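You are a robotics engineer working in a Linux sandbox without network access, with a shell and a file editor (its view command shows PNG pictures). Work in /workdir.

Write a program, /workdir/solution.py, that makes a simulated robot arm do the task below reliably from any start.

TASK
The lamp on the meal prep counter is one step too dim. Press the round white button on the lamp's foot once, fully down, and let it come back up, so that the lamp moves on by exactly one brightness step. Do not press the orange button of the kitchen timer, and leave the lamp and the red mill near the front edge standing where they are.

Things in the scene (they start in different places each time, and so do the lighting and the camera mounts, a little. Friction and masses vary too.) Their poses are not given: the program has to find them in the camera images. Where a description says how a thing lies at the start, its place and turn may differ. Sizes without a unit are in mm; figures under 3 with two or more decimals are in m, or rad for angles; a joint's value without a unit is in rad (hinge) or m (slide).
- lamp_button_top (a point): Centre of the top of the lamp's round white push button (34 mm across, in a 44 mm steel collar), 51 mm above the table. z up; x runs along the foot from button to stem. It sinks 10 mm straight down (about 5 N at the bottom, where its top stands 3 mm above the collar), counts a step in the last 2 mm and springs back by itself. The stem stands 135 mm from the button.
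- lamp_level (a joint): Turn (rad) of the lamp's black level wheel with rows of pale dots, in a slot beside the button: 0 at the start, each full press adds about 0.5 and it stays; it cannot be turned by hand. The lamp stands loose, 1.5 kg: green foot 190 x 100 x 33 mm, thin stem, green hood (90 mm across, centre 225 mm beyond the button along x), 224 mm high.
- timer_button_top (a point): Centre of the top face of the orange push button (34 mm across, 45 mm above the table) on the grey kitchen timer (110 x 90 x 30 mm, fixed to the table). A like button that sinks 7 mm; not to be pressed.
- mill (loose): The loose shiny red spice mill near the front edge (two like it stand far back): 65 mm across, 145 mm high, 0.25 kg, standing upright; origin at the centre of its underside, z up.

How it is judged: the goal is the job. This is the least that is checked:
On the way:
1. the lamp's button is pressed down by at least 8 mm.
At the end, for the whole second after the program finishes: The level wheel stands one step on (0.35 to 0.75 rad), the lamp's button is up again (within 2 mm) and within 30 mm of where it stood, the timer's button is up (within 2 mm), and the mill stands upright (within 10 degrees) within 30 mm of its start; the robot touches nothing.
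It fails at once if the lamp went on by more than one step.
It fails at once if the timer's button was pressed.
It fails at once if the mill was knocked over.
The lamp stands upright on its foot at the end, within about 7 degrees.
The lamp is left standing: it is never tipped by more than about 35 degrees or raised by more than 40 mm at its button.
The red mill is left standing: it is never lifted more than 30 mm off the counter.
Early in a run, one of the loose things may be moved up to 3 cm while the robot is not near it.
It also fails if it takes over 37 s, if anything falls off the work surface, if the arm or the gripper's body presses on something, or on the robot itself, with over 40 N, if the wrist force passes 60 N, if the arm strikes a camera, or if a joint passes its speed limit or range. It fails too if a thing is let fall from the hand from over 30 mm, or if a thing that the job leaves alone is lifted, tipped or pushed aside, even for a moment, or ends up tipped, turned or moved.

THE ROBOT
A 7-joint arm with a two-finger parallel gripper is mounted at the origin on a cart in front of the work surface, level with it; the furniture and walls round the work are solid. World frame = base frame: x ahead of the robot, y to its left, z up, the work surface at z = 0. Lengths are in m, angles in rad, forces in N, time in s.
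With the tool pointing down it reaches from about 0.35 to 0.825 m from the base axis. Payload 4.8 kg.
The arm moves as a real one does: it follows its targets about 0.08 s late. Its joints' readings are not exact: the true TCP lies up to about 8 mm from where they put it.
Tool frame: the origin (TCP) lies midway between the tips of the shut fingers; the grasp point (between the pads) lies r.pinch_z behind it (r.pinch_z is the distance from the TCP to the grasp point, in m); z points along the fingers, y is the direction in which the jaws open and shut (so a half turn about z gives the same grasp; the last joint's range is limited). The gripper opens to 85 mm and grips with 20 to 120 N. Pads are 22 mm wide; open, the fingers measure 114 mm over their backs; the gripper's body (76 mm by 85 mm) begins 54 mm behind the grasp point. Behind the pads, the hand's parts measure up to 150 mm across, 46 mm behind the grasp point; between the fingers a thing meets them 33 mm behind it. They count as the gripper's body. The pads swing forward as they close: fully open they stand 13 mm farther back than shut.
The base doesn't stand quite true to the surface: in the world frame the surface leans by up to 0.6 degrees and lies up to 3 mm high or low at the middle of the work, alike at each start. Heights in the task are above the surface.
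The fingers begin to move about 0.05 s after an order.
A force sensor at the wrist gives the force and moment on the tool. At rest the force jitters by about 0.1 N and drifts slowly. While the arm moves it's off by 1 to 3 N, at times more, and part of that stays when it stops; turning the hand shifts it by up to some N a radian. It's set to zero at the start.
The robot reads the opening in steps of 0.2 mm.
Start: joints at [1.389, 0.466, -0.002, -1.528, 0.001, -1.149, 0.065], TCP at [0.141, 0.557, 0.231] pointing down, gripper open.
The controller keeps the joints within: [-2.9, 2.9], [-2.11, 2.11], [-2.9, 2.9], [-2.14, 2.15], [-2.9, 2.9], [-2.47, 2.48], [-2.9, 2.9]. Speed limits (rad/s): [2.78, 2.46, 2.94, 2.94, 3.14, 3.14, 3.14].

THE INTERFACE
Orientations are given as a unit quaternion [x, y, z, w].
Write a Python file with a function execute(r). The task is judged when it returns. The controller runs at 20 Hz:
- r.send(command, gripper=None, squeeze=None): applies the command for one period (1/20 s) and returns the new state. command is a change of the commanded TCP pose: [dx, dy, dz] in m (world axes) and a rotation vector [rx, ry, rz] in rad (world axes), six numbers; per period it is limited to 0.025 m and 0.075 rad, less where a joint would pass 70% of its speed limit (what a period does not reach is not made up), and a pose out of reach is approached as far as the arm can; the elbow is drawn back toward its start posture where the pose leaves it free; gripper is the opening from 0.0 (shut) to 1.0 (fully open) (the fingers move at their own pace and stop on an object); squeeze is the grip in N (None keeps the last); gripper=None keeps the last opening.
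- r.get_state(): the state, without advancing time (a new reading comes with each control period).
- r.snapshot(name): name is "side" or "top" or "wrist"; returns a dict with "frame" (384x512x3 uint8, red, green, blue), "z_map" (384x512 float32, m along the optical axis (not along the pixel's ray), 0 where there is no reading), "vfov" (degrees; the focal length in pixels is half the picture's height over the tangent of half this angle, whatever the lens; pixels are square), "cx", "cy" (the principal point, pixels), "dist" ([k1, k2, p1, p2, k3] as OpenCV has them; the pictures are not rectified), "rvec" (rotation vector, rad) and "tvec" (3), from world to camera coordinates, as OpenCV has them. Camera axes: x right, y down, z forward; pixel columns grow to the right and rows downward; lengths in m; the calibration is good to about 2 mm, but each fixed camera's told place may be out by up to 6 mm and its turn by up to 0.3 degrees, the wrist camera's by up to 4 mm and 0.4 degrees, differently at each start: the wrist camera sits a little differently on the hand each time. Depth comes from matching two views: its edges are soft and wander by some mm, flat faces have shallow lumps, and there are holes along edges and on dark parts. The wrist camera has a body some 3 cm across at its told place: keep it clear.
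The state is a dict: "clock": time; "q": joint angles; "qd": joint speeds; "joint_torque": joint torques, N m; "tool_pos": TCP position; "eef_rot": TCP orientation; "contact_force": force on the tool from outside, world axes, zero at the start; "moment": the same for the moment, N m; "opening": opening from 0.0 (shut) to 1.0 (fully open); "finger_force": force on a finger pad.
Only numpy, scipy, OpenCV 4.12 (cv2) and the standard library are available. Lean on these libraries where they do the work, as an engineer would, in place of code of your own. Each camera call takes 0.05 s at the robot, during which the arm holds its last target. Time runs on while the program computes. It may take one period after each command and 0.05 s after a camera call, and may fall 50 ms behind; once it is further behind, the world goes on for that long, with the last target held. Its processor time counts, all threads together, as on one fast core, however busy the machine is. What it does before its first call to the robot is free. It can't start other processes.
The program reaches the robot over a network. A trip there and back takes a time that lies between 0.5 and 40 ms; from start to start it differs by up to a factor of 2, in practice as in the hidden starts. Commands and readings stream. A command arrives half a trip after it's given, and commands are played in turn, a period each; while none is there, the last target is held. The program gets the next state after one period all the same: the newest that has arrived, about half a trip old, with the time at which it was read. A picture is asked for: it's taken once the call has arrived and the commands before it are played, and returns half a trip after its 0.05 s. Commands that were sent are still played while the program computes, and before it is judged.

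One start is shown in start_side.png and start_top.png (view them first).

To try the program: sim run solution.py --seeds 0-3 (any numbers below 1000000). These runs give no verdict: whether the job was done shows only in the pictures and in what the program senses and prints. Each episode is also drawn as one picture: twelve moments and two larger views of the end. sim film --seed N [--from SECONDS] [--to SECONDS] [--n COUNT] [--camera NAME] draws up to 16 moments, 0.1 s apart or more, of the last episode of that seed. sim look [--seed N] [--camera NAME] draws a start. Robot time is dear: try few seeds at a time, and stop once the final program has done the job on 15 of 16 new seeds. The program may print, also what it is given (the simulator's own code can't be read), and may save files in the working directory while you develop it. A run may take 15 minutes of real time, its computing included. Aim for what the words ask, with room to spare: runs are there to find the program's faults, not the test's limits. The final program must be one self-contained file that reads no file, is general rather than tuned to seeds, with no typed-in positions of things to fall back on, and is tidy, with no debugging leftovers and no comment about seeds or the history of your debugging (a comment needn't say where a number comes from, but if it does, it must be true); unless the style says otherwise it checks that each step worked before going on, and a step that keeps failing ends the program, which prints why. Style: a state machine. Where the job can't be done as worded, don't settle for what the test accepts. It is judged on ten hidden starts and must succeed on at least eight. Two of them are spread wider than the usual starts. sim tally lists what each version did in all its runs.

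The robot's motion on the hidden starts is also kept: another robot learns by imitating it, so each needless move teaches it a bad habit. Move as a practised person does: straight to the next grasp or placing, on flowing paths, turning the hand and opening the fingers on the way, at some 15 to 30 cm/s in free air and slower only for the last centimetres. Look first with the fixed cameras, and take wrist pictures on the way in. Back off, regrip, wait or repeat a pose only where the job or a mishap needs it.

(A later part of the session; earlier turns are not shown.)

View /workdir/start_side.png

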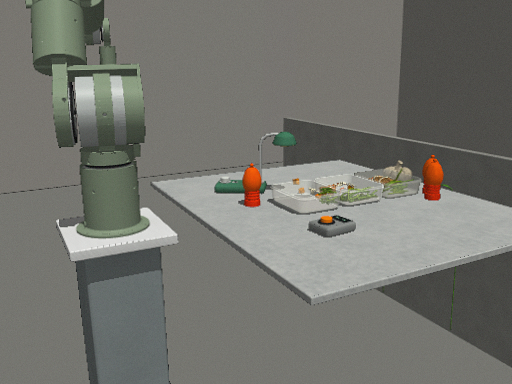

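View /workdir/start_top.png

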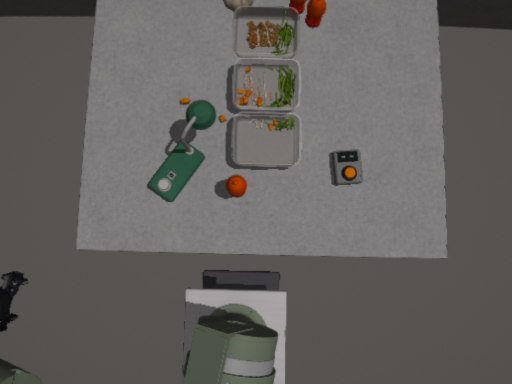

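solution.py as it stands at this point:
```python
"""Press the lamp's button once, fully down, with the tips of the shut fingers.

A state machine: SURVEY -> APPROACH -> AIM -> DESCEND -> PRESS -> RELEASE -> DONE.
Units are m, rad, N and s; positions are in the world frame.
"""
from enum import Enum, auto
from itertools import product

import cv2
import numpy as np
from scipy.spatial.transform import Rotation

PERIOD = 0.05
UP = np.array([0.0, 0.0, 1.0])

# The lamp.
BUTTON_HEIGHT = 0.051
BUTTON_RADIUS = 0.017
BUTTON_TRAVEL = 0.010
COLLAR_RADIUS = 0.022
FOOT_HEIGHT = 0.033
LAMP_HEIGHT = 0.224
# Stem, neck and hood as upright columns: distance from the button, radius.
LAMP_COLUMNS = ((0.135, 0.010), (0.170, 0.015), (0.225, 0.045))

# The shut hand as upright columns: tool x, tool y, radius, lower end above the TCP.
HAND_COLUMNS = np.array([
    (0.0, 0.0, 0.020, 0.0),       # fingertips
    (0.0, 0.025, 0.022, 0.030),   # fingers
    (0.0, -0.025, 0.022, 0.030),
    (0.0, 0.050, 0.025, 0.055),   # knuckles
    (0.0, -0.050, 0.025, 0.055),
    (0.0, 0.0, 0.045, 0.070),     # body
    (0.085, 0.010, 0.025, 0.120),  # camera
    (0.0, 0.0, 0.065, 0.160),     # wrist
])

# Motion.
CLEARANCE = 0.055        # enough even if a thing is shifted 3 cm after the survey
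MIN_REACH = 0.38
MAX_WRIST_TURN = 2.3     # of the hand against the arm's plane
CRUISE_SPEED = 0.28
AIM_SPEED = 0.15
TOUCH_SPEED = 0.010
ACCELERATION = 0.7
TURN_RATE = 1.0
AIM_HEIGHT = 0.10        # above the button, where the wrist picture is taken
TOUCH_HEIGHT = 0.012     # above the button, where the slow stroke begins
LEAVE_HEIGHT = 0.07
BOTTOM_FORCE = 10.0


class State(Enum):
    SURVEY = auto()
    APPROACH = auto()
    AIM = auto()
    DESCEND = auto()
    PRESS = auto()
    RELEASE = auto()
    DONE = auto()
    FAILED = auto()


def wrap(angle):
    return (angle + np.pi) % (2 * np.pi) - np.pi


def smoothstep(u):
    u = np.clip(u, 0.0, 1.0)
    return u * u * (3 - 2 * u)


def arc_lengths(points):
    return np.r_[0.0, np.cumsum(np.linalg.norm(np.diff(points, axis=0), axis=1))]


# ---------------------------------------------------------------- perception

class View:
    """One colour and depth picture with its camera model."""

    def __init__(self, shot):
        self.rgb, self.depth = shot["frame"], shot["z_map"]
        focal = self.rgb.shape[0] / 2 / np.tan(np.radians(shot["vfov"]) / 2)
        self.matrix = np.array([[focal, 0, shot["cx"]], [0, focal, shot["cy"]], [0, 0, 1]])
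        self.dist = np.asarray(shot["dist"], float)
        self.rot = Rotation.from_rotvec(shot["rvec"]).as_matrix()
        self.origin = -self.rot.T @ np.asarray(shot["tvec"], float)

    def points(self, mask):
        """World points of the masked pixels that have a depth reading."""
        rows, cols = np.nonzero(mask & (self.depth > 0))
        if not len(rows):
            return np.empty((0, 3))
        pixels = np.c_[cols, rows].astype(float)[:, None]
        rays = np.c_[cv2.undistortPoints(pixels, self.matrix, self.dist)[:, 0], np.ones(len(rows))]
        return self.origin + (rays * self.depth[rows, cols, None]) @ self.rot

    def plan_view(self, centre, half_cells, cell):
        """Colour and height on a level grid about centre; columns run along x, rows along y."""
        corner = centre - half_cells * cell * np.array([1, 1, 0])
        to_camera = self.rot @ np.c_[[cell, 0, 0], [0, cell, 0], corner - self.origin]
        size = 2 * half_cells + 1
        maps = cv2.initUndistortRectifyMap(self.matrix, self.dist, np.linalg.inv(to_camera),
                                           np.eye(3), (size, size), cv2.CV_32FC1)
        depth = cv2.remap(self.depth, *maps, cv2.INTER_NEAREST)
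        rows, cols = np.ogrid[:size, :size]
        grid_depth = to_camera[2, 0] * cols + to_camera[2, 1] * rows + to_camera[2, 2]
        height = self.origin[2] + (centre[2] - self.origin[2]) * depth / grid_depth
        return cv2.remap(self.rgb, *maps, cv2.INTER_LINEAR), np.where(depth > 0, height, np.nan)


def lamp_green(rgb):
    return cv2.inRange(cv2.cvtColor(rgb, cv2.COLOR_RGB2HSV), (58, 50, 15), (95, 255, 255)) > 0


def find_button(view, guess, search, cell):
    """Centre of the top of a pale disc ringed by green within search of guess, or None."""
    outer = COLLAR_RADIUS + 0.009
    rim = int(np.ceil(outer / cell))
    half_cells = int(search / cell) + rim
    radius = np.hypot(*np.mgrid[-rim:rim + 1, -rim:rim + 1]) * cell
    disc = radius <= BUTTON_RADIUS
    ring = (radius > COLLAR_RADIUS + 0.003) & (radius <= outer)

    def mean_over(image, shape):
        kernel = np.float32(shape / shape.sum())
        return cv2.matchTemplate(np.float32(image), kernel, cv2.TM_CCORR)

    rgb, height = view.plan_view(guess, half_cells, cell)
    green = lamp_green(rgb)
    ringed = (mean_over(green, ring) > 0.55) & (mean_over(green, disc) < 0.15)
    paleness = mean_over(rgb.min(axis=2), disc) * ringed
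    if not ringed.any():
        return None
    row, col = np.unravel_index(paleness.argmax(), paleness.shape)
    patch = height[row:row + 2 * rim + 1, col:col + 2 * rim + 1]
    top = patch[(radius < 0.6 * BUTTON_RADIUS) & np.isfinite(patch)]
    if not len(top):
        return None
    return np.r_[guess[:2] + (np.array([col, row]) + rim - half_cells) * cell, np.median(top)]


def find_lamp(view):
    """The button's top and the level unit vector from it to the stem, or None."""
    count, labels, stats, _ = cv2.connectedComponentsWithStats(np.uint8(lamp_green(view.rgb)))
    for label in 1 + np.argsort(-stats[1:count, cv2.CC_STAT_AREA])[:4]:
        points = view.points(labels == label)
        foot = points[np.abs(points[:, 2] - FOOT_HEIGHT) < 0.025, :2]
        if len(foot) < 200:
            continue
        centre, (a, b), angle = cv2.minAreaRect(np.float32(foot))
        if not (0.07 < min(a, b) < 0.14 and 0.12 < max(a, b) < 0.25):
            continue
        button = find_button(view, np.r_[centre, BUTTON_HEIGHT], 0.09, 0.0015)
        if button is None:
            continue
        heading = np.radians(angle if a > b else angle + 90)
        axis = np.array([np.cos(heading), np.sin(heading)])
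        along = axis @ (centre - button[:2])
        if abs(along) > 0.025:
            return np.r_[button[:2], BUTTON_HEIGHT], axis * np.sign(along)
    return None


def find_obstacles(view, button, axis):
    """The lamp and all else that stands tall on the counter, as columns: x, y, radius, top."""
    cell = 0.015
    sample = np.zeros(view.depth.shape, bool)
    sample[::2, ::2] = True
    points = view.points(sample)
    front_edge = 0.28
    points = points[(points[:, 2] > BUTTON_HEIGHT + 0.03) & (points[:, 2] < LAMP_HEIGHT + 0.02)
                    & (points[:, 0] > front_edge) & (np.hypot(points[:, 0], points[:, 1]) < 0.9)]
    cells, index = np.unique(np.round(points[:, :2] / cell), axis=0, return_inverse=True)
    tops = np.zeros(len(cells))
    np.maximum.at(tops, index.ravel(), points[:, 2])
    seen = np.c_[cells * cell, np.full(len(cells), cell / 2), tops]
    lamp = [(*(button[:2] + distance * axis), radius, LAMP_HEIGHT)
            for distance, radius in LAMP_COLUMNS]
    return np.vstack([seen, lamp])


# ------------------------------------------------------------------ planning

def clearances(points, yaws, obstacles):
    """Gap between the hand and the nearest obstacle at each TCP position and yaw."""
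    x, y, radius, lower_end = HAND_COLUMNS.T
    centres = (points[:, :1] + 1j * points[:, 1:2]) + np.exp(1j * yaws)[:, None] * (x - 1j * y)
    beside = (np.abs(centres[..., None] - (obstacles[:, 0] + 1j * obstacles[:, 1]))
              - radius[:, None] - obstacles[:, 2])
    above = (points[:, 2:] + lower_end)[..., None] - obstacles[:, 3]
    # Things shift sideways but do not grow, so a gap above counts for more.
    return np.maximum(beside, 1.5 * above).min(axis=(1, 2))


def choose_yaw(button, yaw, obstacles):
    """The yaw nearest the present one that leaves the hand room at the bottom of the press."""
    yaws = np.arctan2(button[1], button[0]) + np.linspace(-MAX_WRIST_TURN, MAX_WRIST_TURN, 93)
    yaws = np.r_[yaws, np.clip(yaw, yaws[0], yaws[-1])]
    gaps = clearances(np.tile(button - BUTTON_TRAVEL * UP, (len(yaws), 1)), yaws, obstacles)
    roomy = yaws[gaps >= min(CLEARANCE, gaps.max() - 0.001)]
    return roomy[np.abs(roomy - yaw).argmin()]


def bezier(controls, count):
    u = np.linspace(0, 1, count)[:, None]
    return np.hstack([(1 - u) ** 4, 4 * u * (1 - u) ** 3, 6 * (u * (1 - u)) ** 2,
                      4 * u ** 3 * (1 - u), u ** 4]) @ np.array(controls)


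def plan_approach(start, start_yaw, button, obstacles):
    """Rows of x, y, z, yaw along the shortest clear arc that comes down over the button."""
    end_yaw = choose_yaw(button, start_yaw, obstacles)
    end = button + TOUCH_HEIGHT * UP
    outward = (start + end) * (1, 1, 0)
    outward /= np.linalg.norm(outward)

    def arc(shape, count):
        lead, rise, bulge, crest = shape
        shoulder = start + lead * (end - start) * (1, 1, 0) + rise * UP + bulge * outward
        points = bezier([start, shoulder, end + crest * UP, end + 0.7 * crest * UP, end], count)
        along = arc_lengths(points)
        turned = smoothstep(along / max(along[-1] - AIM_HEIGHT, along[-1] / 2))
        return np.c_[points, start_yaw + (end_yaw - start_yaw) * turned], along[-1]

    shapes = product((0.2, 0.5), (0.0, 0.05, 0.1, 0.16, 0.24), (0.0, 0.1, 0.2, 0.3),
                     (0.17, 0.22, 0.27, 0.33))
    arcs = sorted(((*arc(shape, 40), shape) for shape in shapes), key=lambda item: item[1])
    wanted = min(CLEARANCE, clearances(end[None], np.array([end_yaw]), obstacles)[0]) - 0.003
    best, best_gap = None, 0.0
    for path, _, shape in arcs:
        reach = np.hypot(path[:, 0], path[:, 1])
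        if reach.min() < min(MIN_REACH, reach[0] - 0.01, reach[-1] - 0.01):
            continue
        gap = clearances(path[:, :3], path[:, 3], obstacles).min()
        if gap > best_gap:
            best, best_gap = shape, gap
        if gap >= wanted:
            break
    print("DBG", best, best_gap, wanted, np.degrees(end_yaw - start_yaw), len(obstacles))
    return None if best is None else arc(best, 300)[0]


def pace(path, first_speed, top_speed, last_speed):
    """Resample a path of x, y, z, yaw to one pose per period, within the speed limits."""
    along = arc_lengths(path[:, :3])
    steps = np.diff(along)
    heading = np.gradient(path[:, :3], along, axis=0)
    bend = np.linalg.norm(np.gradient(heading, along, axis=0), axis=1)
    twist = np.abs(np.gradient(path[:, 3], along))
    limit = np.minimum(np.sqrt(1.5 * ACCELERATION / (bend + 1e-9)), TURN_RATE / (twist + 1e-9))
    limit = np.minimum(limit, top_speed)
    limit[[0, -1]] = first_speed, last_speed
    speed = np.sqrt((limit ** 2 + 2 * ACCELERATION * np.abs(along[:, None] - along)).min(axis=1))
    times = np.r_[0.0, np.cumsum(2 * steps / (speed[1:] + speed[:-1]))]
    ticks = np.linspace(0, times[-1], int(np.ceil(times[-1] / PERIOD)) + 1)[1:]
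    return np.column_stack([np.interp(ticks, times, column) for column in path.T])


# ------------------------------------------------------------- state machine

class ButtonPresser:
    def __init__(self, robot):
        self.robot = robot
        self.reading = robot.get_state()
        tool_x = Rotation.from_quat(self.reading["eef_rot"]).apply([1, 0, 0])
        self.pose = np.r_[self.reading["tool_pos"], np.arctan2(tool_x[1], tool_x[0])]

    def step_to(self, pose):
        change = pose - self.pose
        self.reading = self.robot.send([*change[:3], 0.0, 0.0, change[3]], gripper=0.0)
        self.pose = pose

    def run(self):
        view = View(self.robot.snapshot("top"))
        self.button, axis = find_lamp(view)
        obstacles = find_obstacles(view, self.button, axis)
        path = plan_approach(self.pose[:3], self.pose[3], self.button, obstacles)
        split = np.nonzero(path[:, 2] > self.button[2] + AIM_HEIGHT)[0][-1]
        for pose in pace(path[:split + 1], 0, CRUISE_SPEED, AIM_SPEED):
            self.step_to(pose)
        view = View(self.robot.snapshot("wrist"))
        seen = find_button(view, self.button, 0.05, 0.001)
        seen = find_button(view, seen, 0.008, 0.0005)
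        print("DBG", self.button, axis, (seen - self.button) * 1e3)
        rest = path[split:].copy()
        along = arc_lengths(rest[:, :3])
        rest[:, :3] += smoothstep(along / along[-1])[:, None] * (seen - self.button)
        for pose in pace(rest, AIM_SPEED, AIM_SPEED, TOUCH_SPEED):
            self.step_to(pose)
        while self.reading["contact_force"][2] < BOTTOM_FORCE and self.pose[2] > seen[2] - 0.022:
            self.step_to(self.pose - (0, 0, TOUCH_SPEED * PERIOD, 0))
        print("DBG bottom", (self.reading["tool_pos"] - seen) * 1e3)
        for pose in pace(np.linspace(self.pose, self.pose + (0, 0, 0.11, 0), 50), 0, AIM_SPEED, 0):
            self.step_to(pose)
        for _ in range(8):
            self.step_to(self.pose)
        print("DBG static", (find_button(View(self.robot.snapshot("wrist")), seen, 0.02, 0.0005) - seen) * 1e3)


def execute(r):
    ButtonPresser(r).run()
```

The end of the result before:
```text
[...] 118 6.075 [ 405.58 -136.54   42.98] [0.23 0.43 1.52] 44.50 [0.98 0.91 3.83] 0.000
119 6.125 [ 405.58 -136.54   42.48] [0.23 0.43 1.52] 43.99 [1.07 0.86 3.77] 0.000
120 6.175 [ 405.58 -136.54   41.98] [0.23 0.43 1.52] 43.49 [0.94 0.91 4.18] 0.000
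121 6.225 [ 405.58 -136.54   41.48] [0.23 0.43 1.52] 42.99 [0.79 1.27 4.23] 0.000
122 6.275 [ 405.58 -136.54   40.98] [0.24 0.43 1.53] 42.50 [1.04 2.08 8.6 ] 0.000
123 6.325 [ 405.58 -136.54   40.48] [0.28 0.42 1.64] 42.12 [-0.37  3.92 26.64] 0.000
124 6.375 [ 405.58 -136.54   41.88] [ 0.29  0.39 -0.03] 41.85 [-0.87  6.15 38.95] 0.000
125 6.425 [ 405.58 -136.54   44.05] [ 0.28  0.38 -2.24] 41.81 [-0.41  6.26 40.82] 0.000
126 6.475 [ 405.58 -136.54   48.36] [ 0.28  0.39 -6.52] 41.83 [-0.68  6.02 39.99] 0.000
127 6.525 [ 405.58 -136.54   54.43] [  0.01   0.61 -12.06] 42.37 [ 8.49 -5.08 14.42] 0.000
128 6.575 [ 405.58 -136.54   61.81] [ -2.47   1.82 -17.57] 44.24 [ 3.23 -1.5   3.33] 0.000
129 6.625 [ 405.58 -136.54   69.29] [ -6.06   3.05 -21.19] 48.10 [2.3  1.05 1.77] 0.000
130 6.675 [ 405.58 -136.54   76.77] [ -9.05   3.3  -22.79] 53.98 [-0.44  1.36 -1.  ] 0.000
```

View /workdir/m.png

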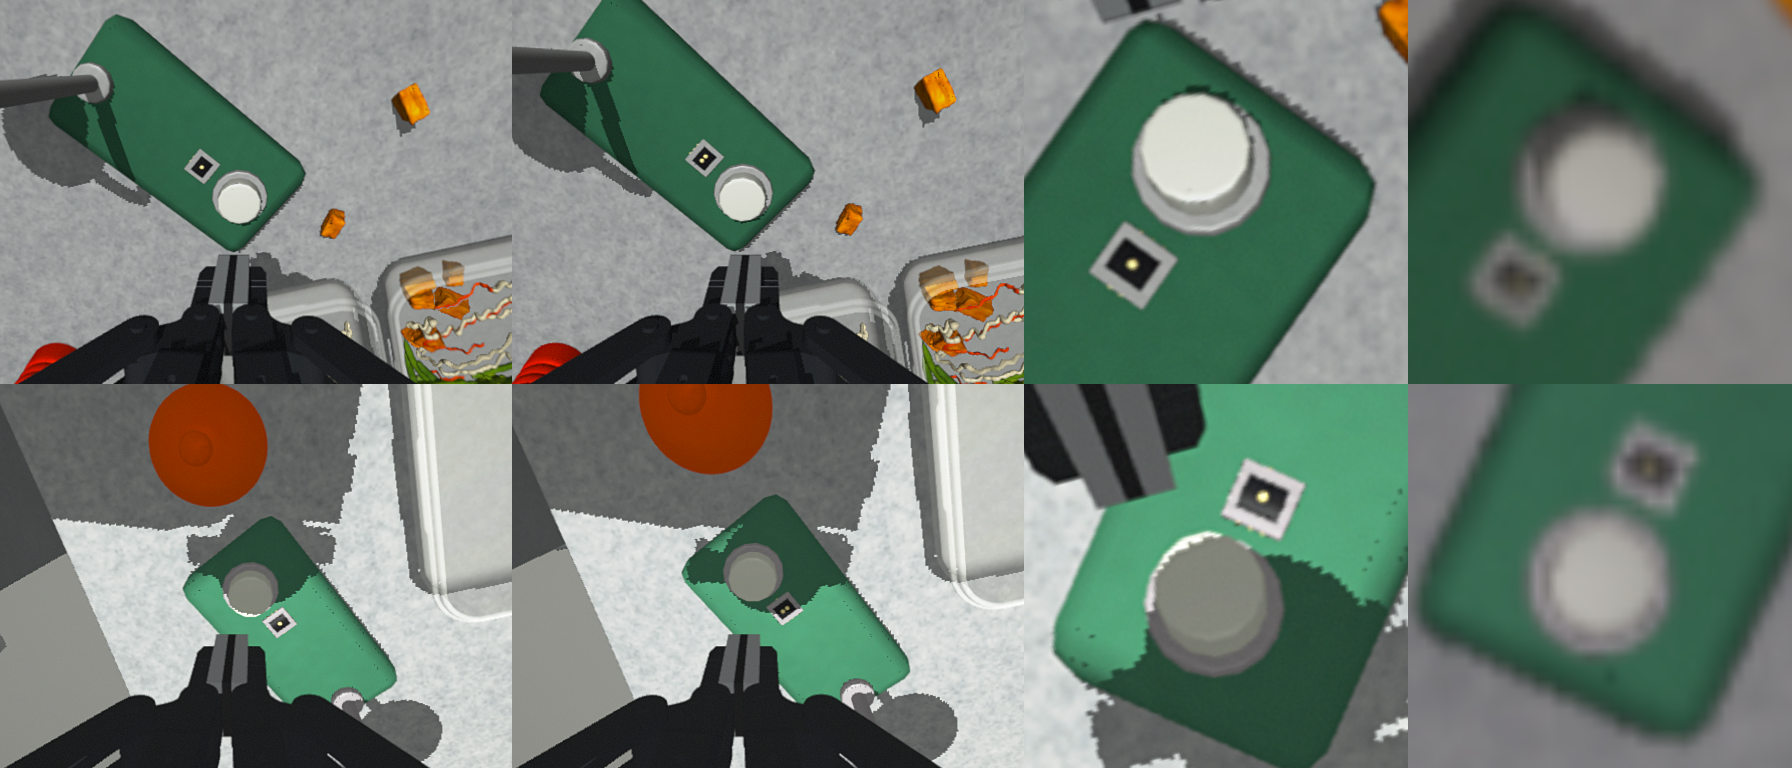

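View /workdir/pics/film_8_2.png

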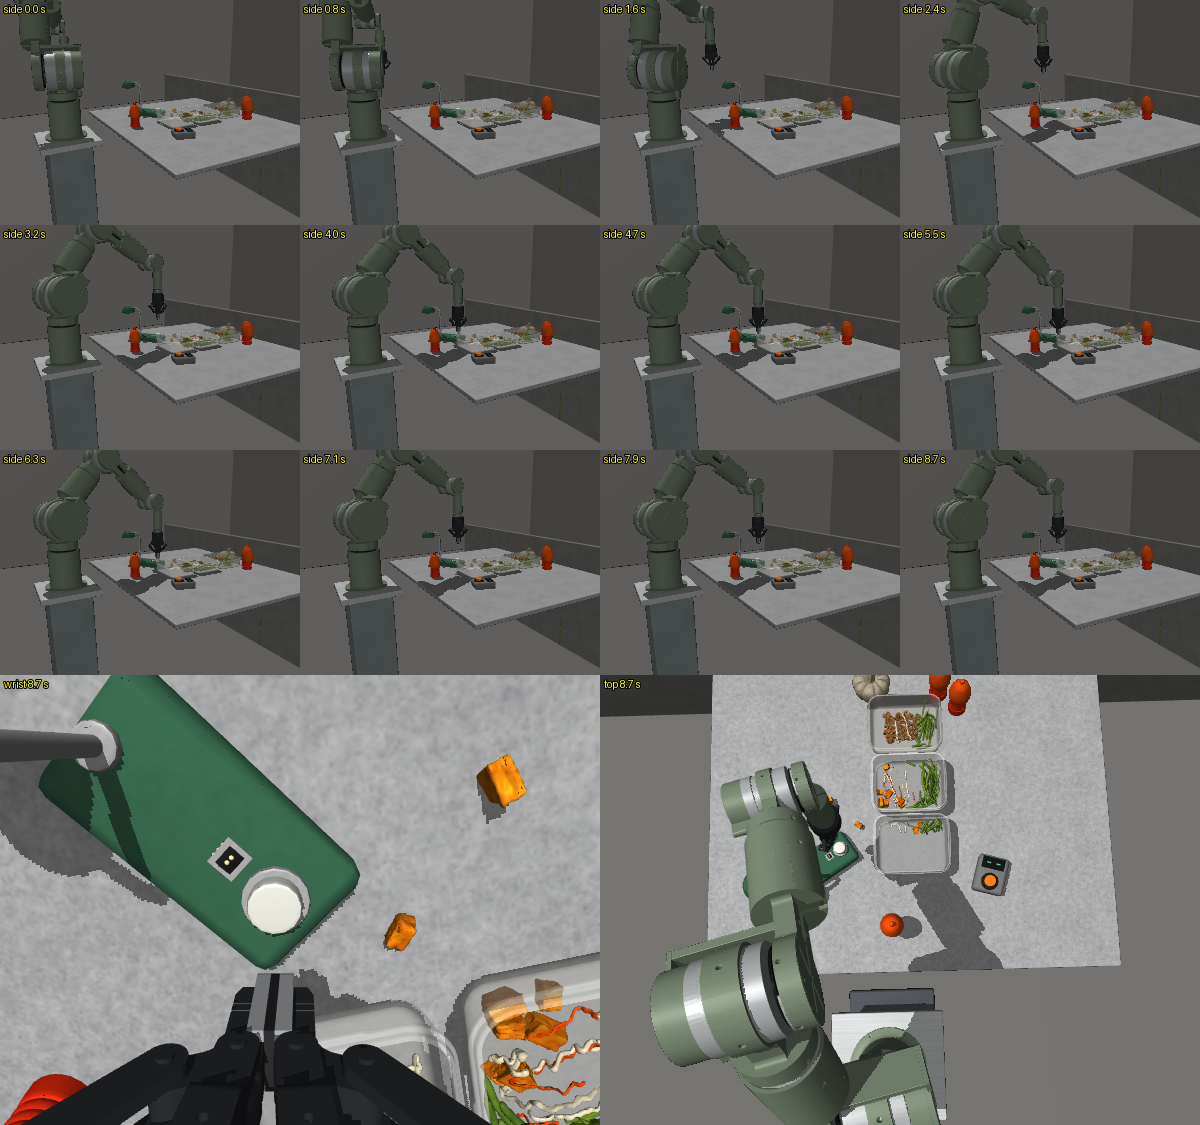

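```bash
cd /workdir; cat > an2.py <<'E'
import pickle,sys
from solution import *
np.set_printoptions(precision=2,suppress=True,linewidth=160)
rows=[]
for f in sys.argv[1:]:
    s0,log,shots=pickle.load(open(f,'rb'))
    v=View(shots[0][2]);b,a=find_lamp(v)
    print([round(l[1]['opening'],2) for l in log[:22]])
    P=v.points(v.depth>0);t=P[(abs(P[:,0]-.62)<.12)&(abs(P[:,1]+.06)<.12)];print('tray',np.percentile(t[:,2],[90,99,100])*1e3)
    o=find_obstacles(v,b,a);print(np.sort(o[:,3])*1e3)
    print([Rotation.from_quat(log[i][1]['eef_rot']).apply([0,0,1])*1e3 for i in (shots[1][1]-1,shots[1][1],-1)])
    A,B=[View(s[2]).plan_view(np.r_[b[:2],.033],300,.0005)[0] for s in shots[1:3]]
    rows.append(np.hstack([A,B,cv2.addWeighted(A,.5,B,.5,0)]))
cv2.imwrite('m.png',np.vstack(rows)[...,::-1])
E
python3 an2.py data/r_58134345.pkl data/r_57678429.pkl
```

View /workdir/m.png

```text
[1.0, 0.97, 0.9, 0.82, 0.73, 0.65, 0.56, 0.47, 0.38, 0.28, 0.19, 0.1, 0.01, 0.0, 0.0, 0.0, 0.0, 0.0, 0.0, 0.0, 0.0, 0.0]
tray [45.66 55.7  64.89]
[ 94.28 101.7  102.56 106.52 109.47 115.03 118.26 125.01 125.6  125.89 128.01 129.49 132.09 132.44 134.84 136.68 137.63 141.96 144.32 158.23 159.61 182.25
 201.68 202.52 205.5  210.15 215.1  215.16 216.22 217.39 218.21 221.55 221.8  222.72 224.   224.   224.   224.8  225.1  226.63 227.18 227.18 227.35 227.54
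 228.24 229.8  229.97 230.6  233.03 233.13 234.74 236.55 237.08]
[array([   5.81,    4.35, -999.97]), array([  -4.62,    1.13, -999.99]), array([   3.51,    0.78, -999.99])]
[1.0, 0.96, 0.88, 0.8, 0.72, 0.63, 0.55, 0.45, 0.36, 0.27, 0.17, 0.08, 0.01, 0.0, 0.0, 0.0, 0.0, 0.0, 0.0, 0.0, 0.0, 0.0]
tray [43.89 54.75 62.63]
[ 89.28  89.98  92.54  98.04 107.41 108.93 111.56 114.74 118.68 121.04 128.75 130.05 130.36 131.27 134.05 136.91 136.96 138.47 138.93 149.3  155.42 163.66
 169.62 177.2  182.23 182.86 183.57 185.72 188.72 203.65 205.63 209.64 209.75 209.97 213.86 213.97 213.97 217.14 217.58 218.71 218.94 220.25 221.04 221.26
 221.42 221.53 223.72 224.   224.   224.   225.2  225.26 225.85 226.14 226.7  226.71 230.66]
[array([    1.18,    -1.62, -1000.  ]), array([  -4.67,   -2.06, -999.99]), array([   -1.57,    -0.58, -1000.  ])]
```

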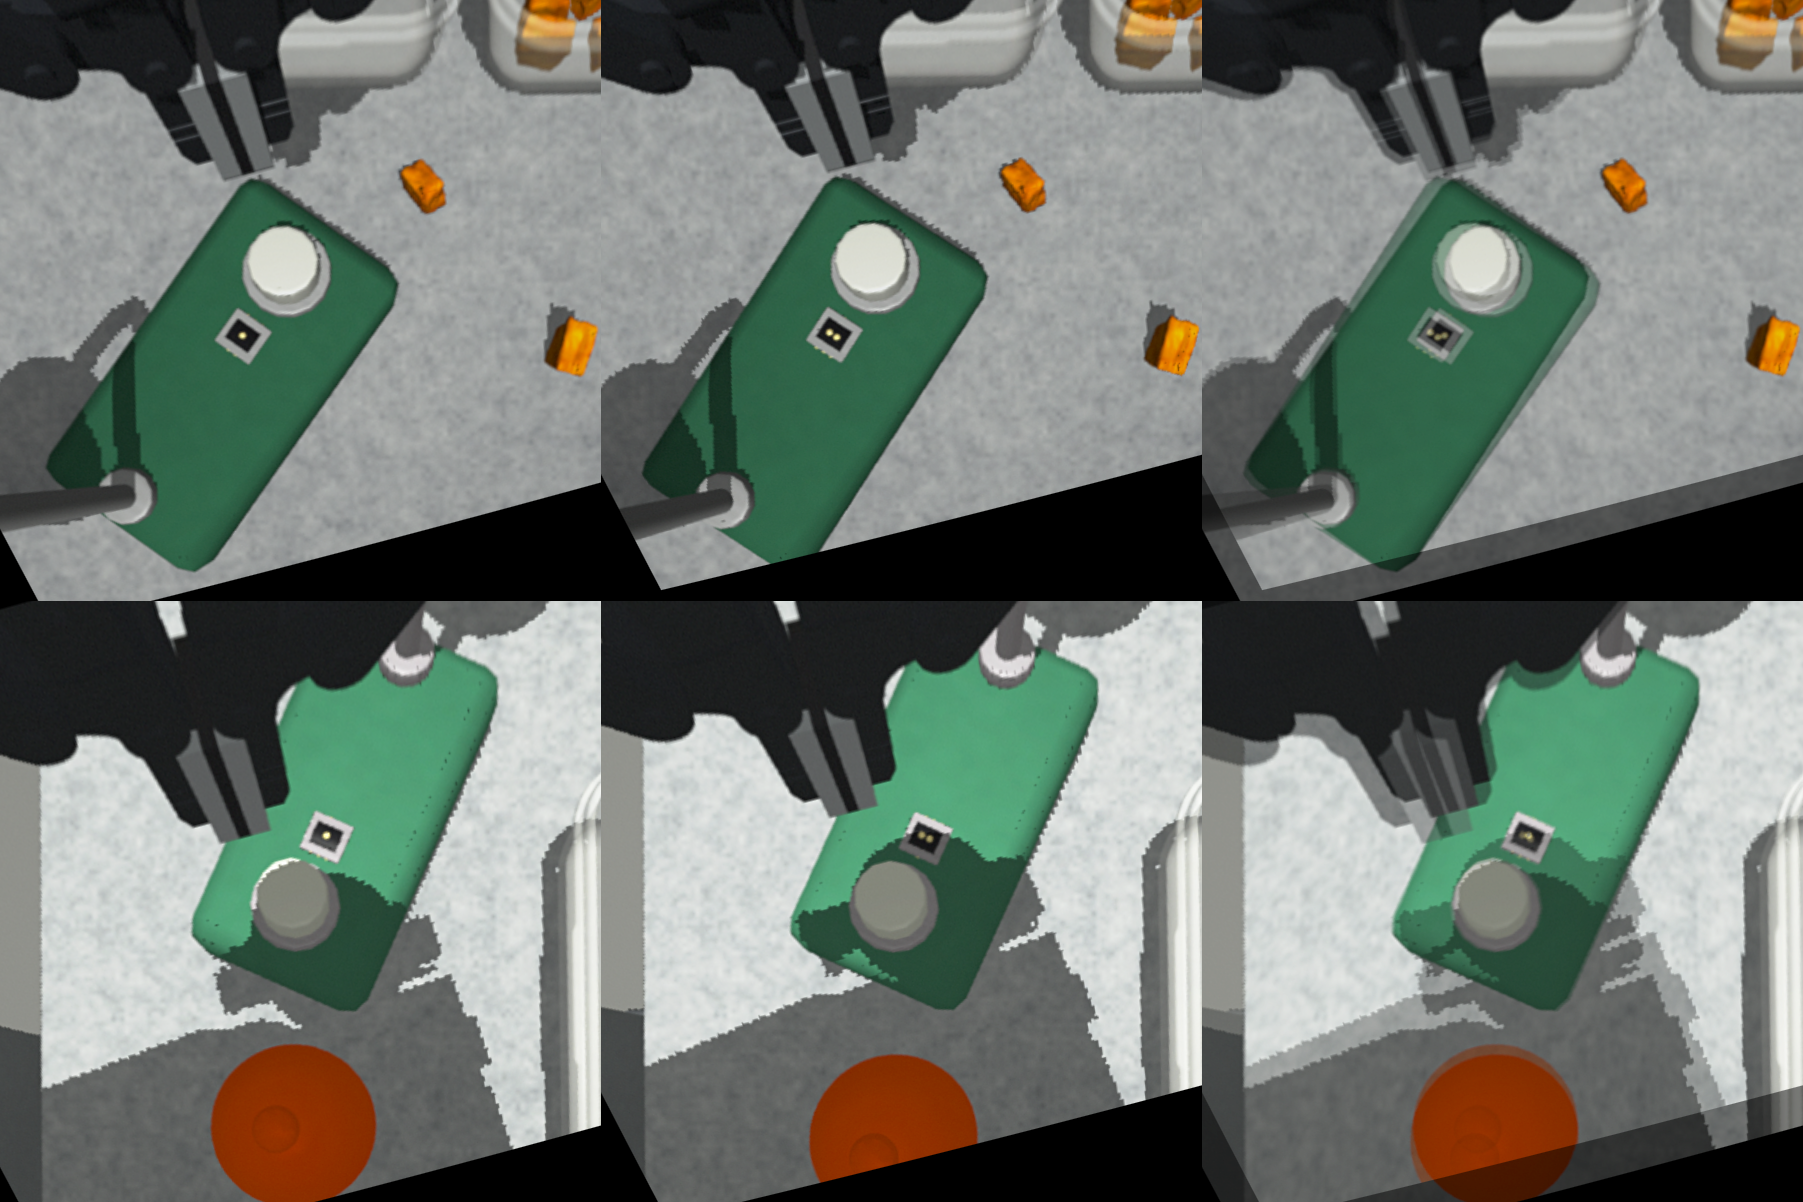

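```bash
cd /workdir; python3 - <<'E'
s=open('solution.py').read()
def between(a,b,new):
    global s
    i=s.index(a); j=s.index(b,i) if b else len(s)
    s=s[:i]+new+s[j:]
s=s.replace("PRESS -> RELEASE -> DONE.","PRESS -> RELEASE -> VERIFY.")
s=s.replace("LAMP_HEIGHT = 0.224\n","WHEEL_OFFSET = 0.038     # from the button towards the stem\nLAMP_HEIGHT = 0.224\n")
between("# The shut hand","class State",'''# The hand, open or shut, as upright columns: tool x, tool y, radius, lower end above the TCP.
HAND_COLUMNS = np.array([
    (0.0, 0.0, 0.020, 0.0),        # shut fingertips
    (0.0, 0.042, 0.018, 0.010),    # open fingers
    (0.0, -0.042, 0.018, 0.010),
    (0.0, 0.050, 0.025, 0.055),    # knuckles
    (0.0, -0.050, 0.025, 0.055),
    (0.0, 0.0, 0.045, 0.070),      # body
    (0.085, 0.010, 0.025, 0.118),  # camera
    (0.0, 0.0, 0.065, 0.160),      # wrist
])

# Free motion.
CLEARANCE = 0.055        # enough even if a thing is shifted 3 cm after the survey
MIN_REACH = 0.38
MAX_WRIST_TURN = 2.3     # of the hand against the arm's plane
CRUISE_SPEED = 0.28
NEAR_SPEED = 0.15
ACCELERATION = 0.6
TURN_RATE = 1.0
AIM_HEIGHT = 0.11        # above the button, where the wrist pictures are taken

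# The stroke.
TOUCH_HEIGHT = 0.012     # above the button, from where contact is expected
EASING = 3.5             # speed per unit of height above the button, 1/s
STROKE_SPEED = 0.012
BOTTOM_SPEED = 0.004
RELEASE_SPEED = 0.018
SPRING_FORCES = (1.5, 3.3)  # the stroke slows to BOTTOM_SPEED over this range
STOP_FORCE = 8.0         # well above the spring's 5 N: the button is on its stop
OVERTRAVEL = 0.012       # give up this far below the expected stop

MAX_MISHAPS = 3


''')
s=s.replace("    DONE = auto()","    VERIFY = auto()\n    DONE = auto()")
between("def find_button","def find_lamp",'''def radii(extent, cell):
    """Distance from the middle for each cell of a square kernel that covers extent."""
    half = int(np.ceil(extent / cell))
    return np.hypot(*np.mgrid[-half:half + 1, -half:half + 1]) * cell


def mean_over(image, shape):
    return cv2.filter2D(np.float32(image), -1, np.float32(shape / shape.sum()),
                        borderType=cv2.BORDER_CONSTANT)


def peak_offset(score, cell):
    """World offset of a plan view's best score from its centre."""
    row, col = np.unravel_index(score.argmax(), score.shape)
    return np.array([col - len(score) // 2, row - len(score) // 2, 0]) * cell


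def find_button(view, guess, search):
    """Rough centre of a pale disc ringed by green near guess, at its height, or None."""
    cell, outer = 0.0015, COLLAR_RADIUS + 0.009
    radius = radii(outer, cell)
    disc = radius <= BUTTON_RADIUS
    ring = (radius > COLLAR_RADIUS + 0.003) & (radius <= outer)
    rgb, _ = view.plan_view(guess, int((search + outer) / cell), cell)
    green = lamp_green(rgb)
    ringed = (mean_over(green, ring) > 0.5) & (mean_over(green, disc) < 0.15)
    if not ringed.any():
        return None
    return guess + peak_offset(mean_over(rgb.min(axis=2), disc) * ringed, cell)


def measure_button(view, guess):
    """The button's top from close by: height from depth, centre from its rim. Or None."""
    rough = find_button(view, guess, 0.055)
    if rough is None:
        return None
    _, height = view.plan_view(rough, 8, 0.001)
    height = height[np.isfinite(height)]
    if len(height) < 30 or abs(np.median(height) - BUTTON_HEIGHT) > 0.02:
        return None
    ray = rough - view.origin
    rough = rough + ray * (np.median(height) - rough[2]) / ray[2]

    cell, half_cells, search = 0.0005, 56, 12
    rgb, _ = view.plan_view(rough, half_cells, cell)
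    grey = np.log(np.float32(rgb.min(axis=2)) + 10)
    slope_y, slope_x = np.gradient(cv2.GaussianBlur(grey, (0, 0), 1.0))
    # Edges vote by direction alone, so that a shadow's edge cannot outweigh the rim.
    strength = np.hypot(slope_x, slope_y) + 0.02
    radius = radii(BUTTON_RADIUS + 0.001, cell)
    rim = np.abs(radius - BUTTON_RADIUS) < 0.0007
    score = sum(cv2.filter2D(slope / strength, -1, np.float32(-outward * rim))
                for slope, outward in zip((slope_y, slope_x), np.gradient(radius, cell)))
    middle = slice(half_cells - search, half_cells + search + 1)
    return rough + peak_offset(score[middle, middle], cell)


def count_dots(view, button, axis):
    """Number of pale yellow dots that the level wheel shows, or None if none is seen."""
    cell, half_cells = 0.0004, 30
    slot = button + np.r_[WHEEL_OFFSET * axis, FOOT_HEIGHT - BUTTON_HEIGHT]
    rgb = np.float32(view.plan_view(slot, half_cells, cell)[0])
    yellow = cv2.GaussianBlur(rgb[..., :2].min(axis=2) - rgb[..., 2], (0, 0), 1.5)
    red = cv2.GaussianBlur(rgb[..., 0], (0, 0), 1.0)
    around = cv2.morphologyEx(red, cv2.MORPH_OPEN, np.uint8(radii(0.003, cell) <= 0.003))
    peaks = red == cv2.dilate(red, np.uint8(radii(0.002, cell) <= 0.002))
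    dots = np.uint8(peaks & (red > 1.8 * around) & (yellow > 0.17 * red) & (yellow > 10))
    return cv2.connectedComponents(cv2.dilate(dots, None))[0] - 1 or None


''')
s=s.replace("0.09, 0.0015)","0.09)").replace("return np.r_[button[:2], BUTTON_HEIGHT], axis","return button, axis")
s=s.replace('''    front_edge = 0.28
''','''    robot_front = 0.26
''').replace("> front_edge","> robot_front")
between('    print("DBG", best','    return None if best','')
s=s.replace('''comes down over the button."""''','''ends over the button, or None."""''')
between("class ButtonPresser",None,'''class ButtonPresser:
    """Each state's method does its step, checks it and returns the next state."""

    def __init__(self, robot):
        self.robot = robot
        self.reading = robot.get_state()
        tool_x = Rotation.from_quat(self.reading["eef_rot"]).apply([1, 0, 0])
        self.pose = np.r_[self.reading["tool_pos"], np.arctan2(tool_x[1], tool_x[0])]  # commanded
        self.opening = 1.0
        self.button = self.axis = self.descent = self.dots = None
        self.free_force = 0.0
        self.touched = self.bottomed = False
        self.mishaps = 0

    def run(self):
        steps = {State.SURVEY: self.survey, State.APPROACH: self.approach, State.AIM: self.aim,
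                 State.DESCEND: self.descend, State.PRESS: self.press,
                 State.RELEASE: self.release, State.VERIFY: self.verify}
        state = State.SURVEY
        while state in steps:
            state = steps[state]()

    def fail(self, reason):
        print(f"Stopped: {reason}.")
        return State.FAILED

    def retry(self, state, reason):
        self.mishaps += 1
        if self.mishaps > MAX_MISHAPS:
            return self.fail(reason)
        print(f"Trying again: {reason}.")
        return state

    def step_to(self, pose):
        change = pose - self.pose
        self.reading = self.robot.send([*change[:3], 0.0, 0.0, change[3]], gripper=self.opening)
        self.pose = pose

    def step_up(self, speed):
        self.step_to(self.pose + (0.0, 0.0, speed * PERIOD, 0.0))

    def commanded_height(self):
        return self.pose[2] - self.button[2]

    def height(self):
        return self.reading["tool_pos"][2] - self.button[2]

    def push(self):
        return self.reading["contact_force"][2] - self.free_force

    def survey(self):
        """Find the lamp and the obstacles with the top camera and plan the way in."""
        view = View(self.robot.snapshot("top"))
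        lamp = find_lamp(view)
        if lamp is None:
            return self.retry(State.SURVEY, "the top camera does not show the lamp's button")
        self.button, self.axis = lamp
        obstacles = find_obstacles(view, self.button, self.axis)
        self.path = plan_approach(self.pose[:3], self.pose[3], self.button, obstacles)
        if self.path is None:
            return self.retry(State.SURVEY, "there is no clear way to the button")
        return State.APPROACH

    def approach(self):
        """Follow the arc down to the height of the wrist picture."""
        last = np.nonzero(self.path[:, 2] > self.button[2] + AIM_HEIGHT)[0][-1]
        for pose in pace(self.path[:last + 1], 0.0, CRUISE_SPEED, NEAR_SPEED):
            self.step_to(pose)
            if np.linalg.norm(self.reading["contact_force"]) > 2 * STOP_FORCE:
                return self.fail("the hand met something on the way to the lamp")
        self.path = self.path[last:]
        if np.linalg.norm(self.reading["tool_pos"] - self.pose[:3]) > 0.06:
            return self.fail("the arm did not follow the way to the lamp")
        return State.AIM

    def aim(self):
        """Measure the button between the open fingers and bend the rest of the way onto it."""
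        view = View(self.robot.snapshot("wrist"))
        button = measure_button(view, self.button)
        if button is None:
            return self.retry(State.AIM, "the wrist camera does not show the button")
        self.button, self.dots = button, count_dots(view, button, self.axis)
        along = arc_lengths(self.path[:, :3])
        correction = button + TOUCH_HEIGHT * UP - self.path[-1, :3]
        self.path[:, :3] += smoothstep(along / (0.8 * along[-1]))[:, None] * correction
        return State.DESCEND

    def descend(self):
        """Shut the fingers while easing down to just above the button; zero the force there."""
        self.opening = 0.0
        speeds = np.minimum(NEAR_SPEED, EASING * (self.path[:, 2] - self.button[2]))
        forces = []
        for pose in pace(self.path, 0.7 * NEAR_SPEED, speeds, speeds[-1]):
            self.step_to(pose)
            forces.append(self.reading["contact_force"][2])
            if forces[-1] - np.median(forces) > STOP_FORCE:
                self.touched = True
                return State.RELEASE
        self.free_force = np.median(forces[-10:])
        aside = np.linalg.norm(self.reading["tool_pos"][:2] - self.button[:2])
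        if aside > BUTTON_RADIUS or self.reading["opening"] > 0.15:
            return State.RELEASE
        return State.PRESS

    def press(self):
        """Push straight down, ever slower as the spring loads, until the button is on its stop."""
        heights, forces = [], []
        speed = np.inf
        while self.push() < STOP_FORCE and self.commanded_height() > -BUTTON_TRAVEL - OVERTRAVEL:
            heights.append(self.height())
            forces.append(self.push())
            free_speed = max(STROKE_SPEED, EASING * self.commanded_height())
            speed = np.interp(np.mean(forces[-2:]), SPRING_FORCES, (free_speed, BOTTOM_SPEED))
            self.step_up(-speed)
        # Unlike the collar or the foot, the button gives way under load before it stops.
        loaded = np.array(heights)[np.array(forces) > SPRING_FORCES[0]] - self.height()
        self.touched = self.push() > SPRING_FORCES[0]
        self.bottomed = self.push() >= STOP_FORCE and np.any((loaded > 0.002) & (loaded < BUTTON_TRAVEL))
        return State.RELEASE

    def release(self):
        """Rise slowly until the button is up, lest the fingers drag the lamp, then lift clear."""
        speed = RELEASE_SPEED
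        while (remaining := AIM_HEIGHT - self.commanded_height()) > 0.001:
            if self.height() > self.lift_off:
                speed = min(speed + ACCELERATION * PERIOD, NEAR_SPEED, np.sqrt(ACCELERATION * remaining))
            self.step_up(speed)
        return State.VERIFY

    def verify(self):
        """Check button and wheel. Press again only if the first press surely did not count."""
        view = View(self.robot.snapshot("wrist"))
        button = measure_button(view, self.button)
        if button is None or button[2] < self.button[2] - BUTTON_TRAVEL / 2:
            return self.fail("the button is not seen back up")
        dots = count_dots(view, button, self.axis)
        gained = dots - self.dots if dots and self.dots else None
        print("DBG", self.dots, dots, self.bottomed, np.round((button - self.button) * 1e3, 1))
        if gained == 1:
            print("Done: the level wheel is one step on and the button is up again.")
            return State.DONE
        if self.bottomed:
            return self.fail("the button went fully down and came up, but the step could not be "
                             "read off the wheel; a second press might be one too many")
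        if self.touched and gained != 0:
            return self.fail("it is unclear whether the press counted")
        self.path = np.linspace(self.pose, np.r_[button + TOUCH_HEIGHT * UP, self.pose[3]], 60)
        return self.retry(State.AIM, "the button was not pressed fully down")


def execute(r):
    ButtonPresser(r).run()
''')
s=s.replace("self.descent","self.path").replace("        speed = np.inf\n","")
s=s.replace("        speed = RELEASE_SPEED\n","        speed, lift_off = RELEASE_SPEED, self.height() + 0.9 * BUTTON_TRAVEL\n").replace("self.lift_off","lift_off")
between("def wrap","def smoothstep","")
open('solution.py','w').write(s)
E
cat > an3.py <<'E'
import pickle,sys,re
from solution import *
np.set_printoptions(precision=1,suppress=True,linewidth=160)
txt=open('out.txt').read()
tiles=[]
for seed,f in zip(re.findall(r'seed (\d+): ',txt),re.findall(r'data/r_\d+.pkl',txt)):
    s0,log,shots=pickle.load(open(f,'rb'))
    v=View(shots[0][2]);b0,a=find_lamp(v);o=find_obstacles(v,b0,a)
    V=[View(s[2]) for s in (shots[1],shots[-1])];b=measure_button(V[0],b0);b2=measure_button(V[1],b)
    P=np.array([l[1]['tool_pos'] for l in log]);F=np.array([l[1]['contact_force'] for l in log])
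    X=Rotation.from_quat([l[1]['eef_rot'] for l in log]).apply([1,0,0]);Y=np.arctan2(X[:,1],X[:,0])
    k=P[:,2].argmin();c=P[:,2]<P[k,2]+.010
    print(seed,'btn',b*1e3,'vs top',(b-b0)*1e3,'bottom',(P[k]-b)*1e3,'drift',np.ptp(P[c,:2],axis=0)*1e3,'moved',(b2-b)*1e3,'tc %.1f'%(c.sum()*.05),'gap %.0f'%(clearances(P,Y,o).min()*1e3),'Ffree %.1f'%np.linalg.norm(F[~c],axis=1).max(),'turn %.0f'%np.degrees(Y[-1]-Y[0]),'q',np.abs([l[1]['q'] for l in log]).max(0)[[3,5,6]],'open %.2f'%log[np.argmax(P[:,2]<b[2]+.022)][1]['opening'])
    t=[w.plan_view(b,112,.0005)[0].copy() for w in V]
    for x in t: cv2.circle(x,(112,112),34,(255,0,0),1)
    t=np.hstack(t);cv2.putText(t,seed,(4,18),0,.6,(255,255,0),2);tiles.append(t)
while len(tiles)%4: tiles.append(tiles[0]*0)
cv2.imwrite('m.png',np.vstack([np.hstack(tiles[i:i+4]) for i in range(0,len(tiles),4)])[...,::-1])
E
cat solution.py tail.py > t.py; sim run t.py --seeds 2-5 | tee out.txt; python3 an3.py
```

View /workdir/m.png

```text
seed 2: ran (8.98 s)
  peaks (forces smoothed over 0.04 s; joint_speed as a share of its limit): {'wrist_N': 21.86, 'joint_speed': 0.19}
  printed:
    DBG 1 2 True [-1.  -1.1 -0.3]
    Done: the level wheel is one step on and the button is up again.
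    data/r_58134345.pkl
seed 3: ran (10.1 s)
  peaks (forces smoothed over 0.04 s; joint_speed as a share of its limit): {'wrist_N': 17.68, 'joint_speed': 0.29}
  printed:
    DBG 1 2 True [0.5 4.9 0.3]
    Done: the level wheel is one step on and the button is up again.
    data/r_57678429.pkl
seed 4: ran (7.88 s)
  peaks (forces smoothed over 0.04 s; joint_speed as a share of its limit): {'wrist_N': 16.91, 'joint_speed': 0.32}
  printed:
    DBG 1 2 True [-0.5 -0.5  0.1]
    Done: the level wheel is one step on and the button is up again.
    data/r_59513310.pkl
seed 5: ran (10.3 s)
  peaks (forces smoothed over 0.04 s; joint_speed as a share of its limit): {'wrist_N': 18.22, 'joint_speed': 0.24}
  printed:
    DBG 1 2 True [-0. -0. -0.]
    Done: the level wheel is one step on and the button is up again.
    data/r_56661012.pkl
seed 2 drawn, picture: /workdir/pics/film_12_2.png
seed 3 drawn, picture: /workdir/pics/film_12_3.png
seed 4 drawn, picture: /workdir/pics/film_12_4.png
seed 5 drawn, picture: /workdir/pics/film_12_5.png
4 run
2 btn [626.8 116.   53. ] vs top [ -7.2 -12.3   2. ] bottom [ 0.5  0.4 -8.2] drift [1.3 0.4] moved [-1.  -1.1 -0.3] tc 2.1 gap 59 Ffree 3.8 turn -0 q [1.6 1.3 1.1] open 0.00
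3 btn [ 404.  -145.4   53.1] vs top [-4.5 -4.4  2.1] bottom [  0.1   0.4 -10.8] drift [2.5 1.9] moved [0.5 4.9 0.3] tc 2.4 gap 35 Ffree 3.5 turn -161 q [2.  1.1 1.2] open 0.00
4 btn [450.6 273.3  51.4] vs top [ 4.5 -5.3  0.4] bottom [ 0.2  0.6 -6.2] drift [3.  1.3] moved [-0.5 -0.5  0.1] tc 2.4 gap 49 Ffree 2.8 turn 25 q [1.8 1.1 1.2] open 0.00
5 btn [ 529.3 -422.2   48.9] vs top [ 2.3 -0.7 -2.1] bottom [-0.2  0.6 -8. ] drift [0.4 0.3] moved [-0. -0. -0.] tc 1.9 gap 54 Ffree 3.7 turn -0 q [1.7 1.4 2. ] open 0.00
```

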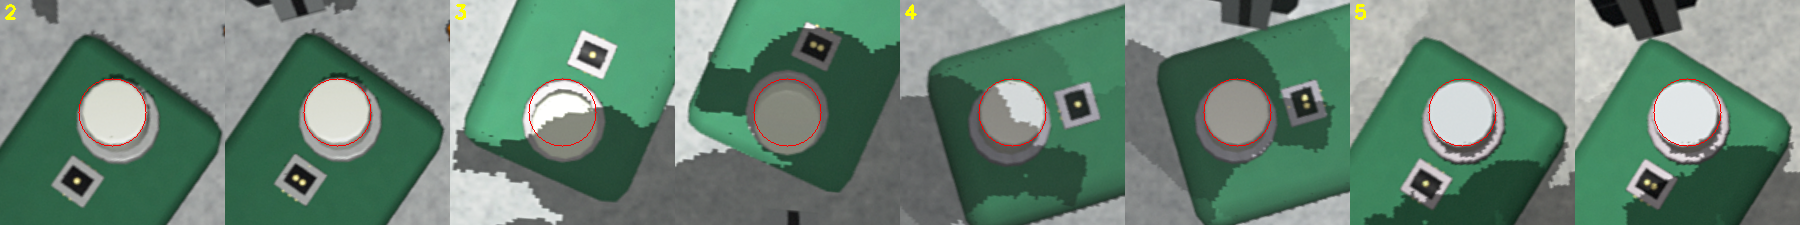

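```bash
cd /workdir; python3 - <<'E'
s=open('solution.py').read()
def between(a,b,new):
    global s
    i=s.index(a); j=s.index(b,i)
    s=s[:i]+new+s[j:]
between("    cell, half_cells, search = 0.0005","def count_dots",'''    cell, half_cells, search = 0.0005, 66, 16
    top, _ = view.plan_view(rough, half_cells, cell)
    collar, _ = view.plan_view(rough - COLLAR_DROP * UP, half_cells, cell)
    score = (rim_score(np.log(top.min(axis=2) + 10.0), BUTTON_RADIUS, cell)
             + rim_score(~lamp_green(collar), COLLAR_RADIUS, cell))
    middle = slice(half_cells - search, half_cells + search + 1)
    return rough + peak_offset(score[middle, middle], cell)


''')
s=s.replace("def measure_button",'''def rim_score(image, rim_radius, cell):
    """How well each cell serves as the centre of a bright disc of the given radius."""
    slopes = np.gradient(cv2.GaussianBlur(np.float32(image), (0, 0), 1.0))
    # Edges vote by direction alone, so that a shadow's edge cannot outweigh the rim.
    strength = np.hypot(*slopes) + 0.02
    radius = radii(rim_radius + 0.001, cell)
    rim = np.abs(radius - rim_radius) < 0.0007
    return sum(cv2.filter2D(slope / strength, -1, np.float32(-outward * rim))
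               for slope, outward in zip(slopes, np.gradient(radius, cell)))


def measure_button''',1)
s=s.replace("centre from its rim. Or None.","centre from the rims. Or None.")
s=s.replace("FOOT_HEIGHT = 0.033\n","COLLAR_DROP = 0.013      # of the collar's top below the button's\nFOOT_HEIGHT = 0.033\n")
between("    roomy = ","def bezier",'''    return yaws[(np.minimum(gaps, CLEARANCE) - TURN_COST * np.abs(yaws - yaw)).argmax()]


''')
s=s.replace('"""The yaw nearest the present one that leaves the hand room at the bottom of the press."""','"""The yaw that leaves the hand room at the bottom of the press for the least turning."""')
s=s.replace("CRUISE_SPEED = ","TURN_COST = 0.008        # clearance that a radian of turning has to gain\nCRUISE_SPEED = ",1)
between('        print("DBG"','        if gained == 1','')
open('solution.py','w').write(s)
E
python3 an3.py; python3 - <<'E'
import pickle,glob
from solution import *
for f in sorted(glob.glob('data/g_*')):
    d=pickle.load(open(f,'rb'));v=View(d['top']);b,a=find_lamp(v);o=find_obstacles(v,b,a)
    p=plan_approach(d['s']['tool_pos'],1.323,b,o);print(b,np.degrees(p[-1,3]-1.323),p[:,2].max(),arc_lengths(p[:,:3])[-1]/np.linalg.norm(p[0,:3]-p[-1,:3]),clearances(p[:,:3],p[:,3],o).min())
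# planner on made-up wide layouts
rng=np.random.default_rng(0);res=[];import time
while len(res)<500:
    c=np.array([rng.uniform(.40,.72),rng.choice([-1,1])*rng.uniform(.13,.42)]);t=rng.uniform(0,6.28);a=np.array([np.cos(t),np.sin(t)]);b=np.r_[c-.06*a,.051]
    m=np.array([rng.uniform(.35,.53),rng.uniform(-.07,.1)])
    if min(np.linalg.norm(b[:2]+k*a-m) for k in(0,.06,.135,.225))<.11: continue
    o=np.array([(*(b[:2]+k*a),r,.235) for k,r in LAMP_COLUMNS]+[(*m,.036,.145)])
    p=plan_approach(d['s']['tool_pos'],1.323,b,o)
    if p is None: print('none',b,a);continue
    k=np.nonzero(p[:,2]>.161)[0][-1]
    res.append((clearances(p[:,:3],p[:,3],o).min(),abs(p[-1,3]-1.323),arc_lengths(p[:,:3])[-1]/np.linalg.norm(p[0,:3]-p[-1,:3]),np.linalg.norm(p[k,:2]-b[:2]),np.abs(p[:,3]-np.arctan2(p[:,1],p[:,0])).max(),p[:,2].max()))
print(np.percentile(res,[0,5,50,95,100],axis=0).round(3))
E
```

```text
2 btn [627.8 116.   53. ] vs top [ -6.2 -12.3   2. ] bottom [-0.5  0.4 -8.2] drift [1.3 0.4] moved [-1.5 -0.6 -0.3] tc 2.1 gap 59 Ffree 3.8 turn -0 q [1.6 1.3 1.1] open 0.00
3 btn [ 405.5 -137.9   53.1] vs top [-3.   3.1  2.1] bottom [ -1.4  -7.1 -10.8] drift [2.5 1.9] moved [-1.5 -3.1  0.3] tc 2.4 gap 35 Ffree 3.5 turn -161 q [2.  1.1 1.2] open 0.00
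4 btn [450.6 273.3  51.4] vs top [ 4.5 -5.3  0.4] bottom [ 0.2  0.6 -6.2] drift [3.  1.3] moved [-0.5  0.   0.1] tc 2.4 gap 49 Ffree 2.8 turn 25 q [1.8 1.1 1.2] open 0.00
5 btn [ 528.3 -421.2   48.9] vs top [ 1.3  0.3 -2.1] bottom [ 0.8 -0.4 -8. ] drift [0.4 0.3] moved [-0.5  0.   0. ] tc 1.9 gap 54 Ffree 3.7 turn -0 q [1.7 1.4 2. ] open 0.00
[ 0.52699922 -0.42150461  0.051     ] 0.0 0.347773564642774 1.192100859464472 0.05158505361141703
[ 0.53076619 -0.29602874  0.051     ] 0.0 0.23060000480714304 1.072995549673077 0.060000000000000005
[ 0.40858051 -0.14104467  0.051     ] 0.0 0.23060034641624644 1.1225532816496246 0.03853713806294969
[0.63400702 0.12832634 0.051     ] 0.0 0.2970127267467071 1.2296981000678453 0.05146088552616137
[0.69601046 0.17192282 0.051     ] 46.934657253933395 0.2970134591512827 1.2217798604873988 0.04702544121072399
[0.4461271  0.27861097 0.051     ] 22.073032558019115 0.23059967028465658 1.1458548169427 0.054642896026028925
none [ 0.34905157 -0.22862877  0.051     ] [0.99999903 0.00139227]
none [ 0.35156902 -0.23621109  0.051     ] [0.99110637 0.133072  ]
none [ 0.35647404 -0.21784125  0.051     ] [ 0.76658948 -0.6421375 ]
none [ 0.34865146 -0.40117189  0.051     ] [0.87587323 0.48254127]
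[[2.200e-02 0.000e+00 1.055e+00 1.000e-03 1.200e-01 2.310e-01]
 [4.700e-02 0.000e+00 1.064e+00 2.000e-03 5.760e-01 2.310e-01]
 [5.500e-02 0.000e+00 1.130e+00 2.300e-02 1.300e+00 2.310e-01]
 [6.000e-02 5.600e-01 1.320e+00 4.800e-02 2.049e+00 3.480e-01]
 [6.000e-02 1.114e+00 1.482e+00 5.300e-02 2.300e+00 3.780e-01]]
```

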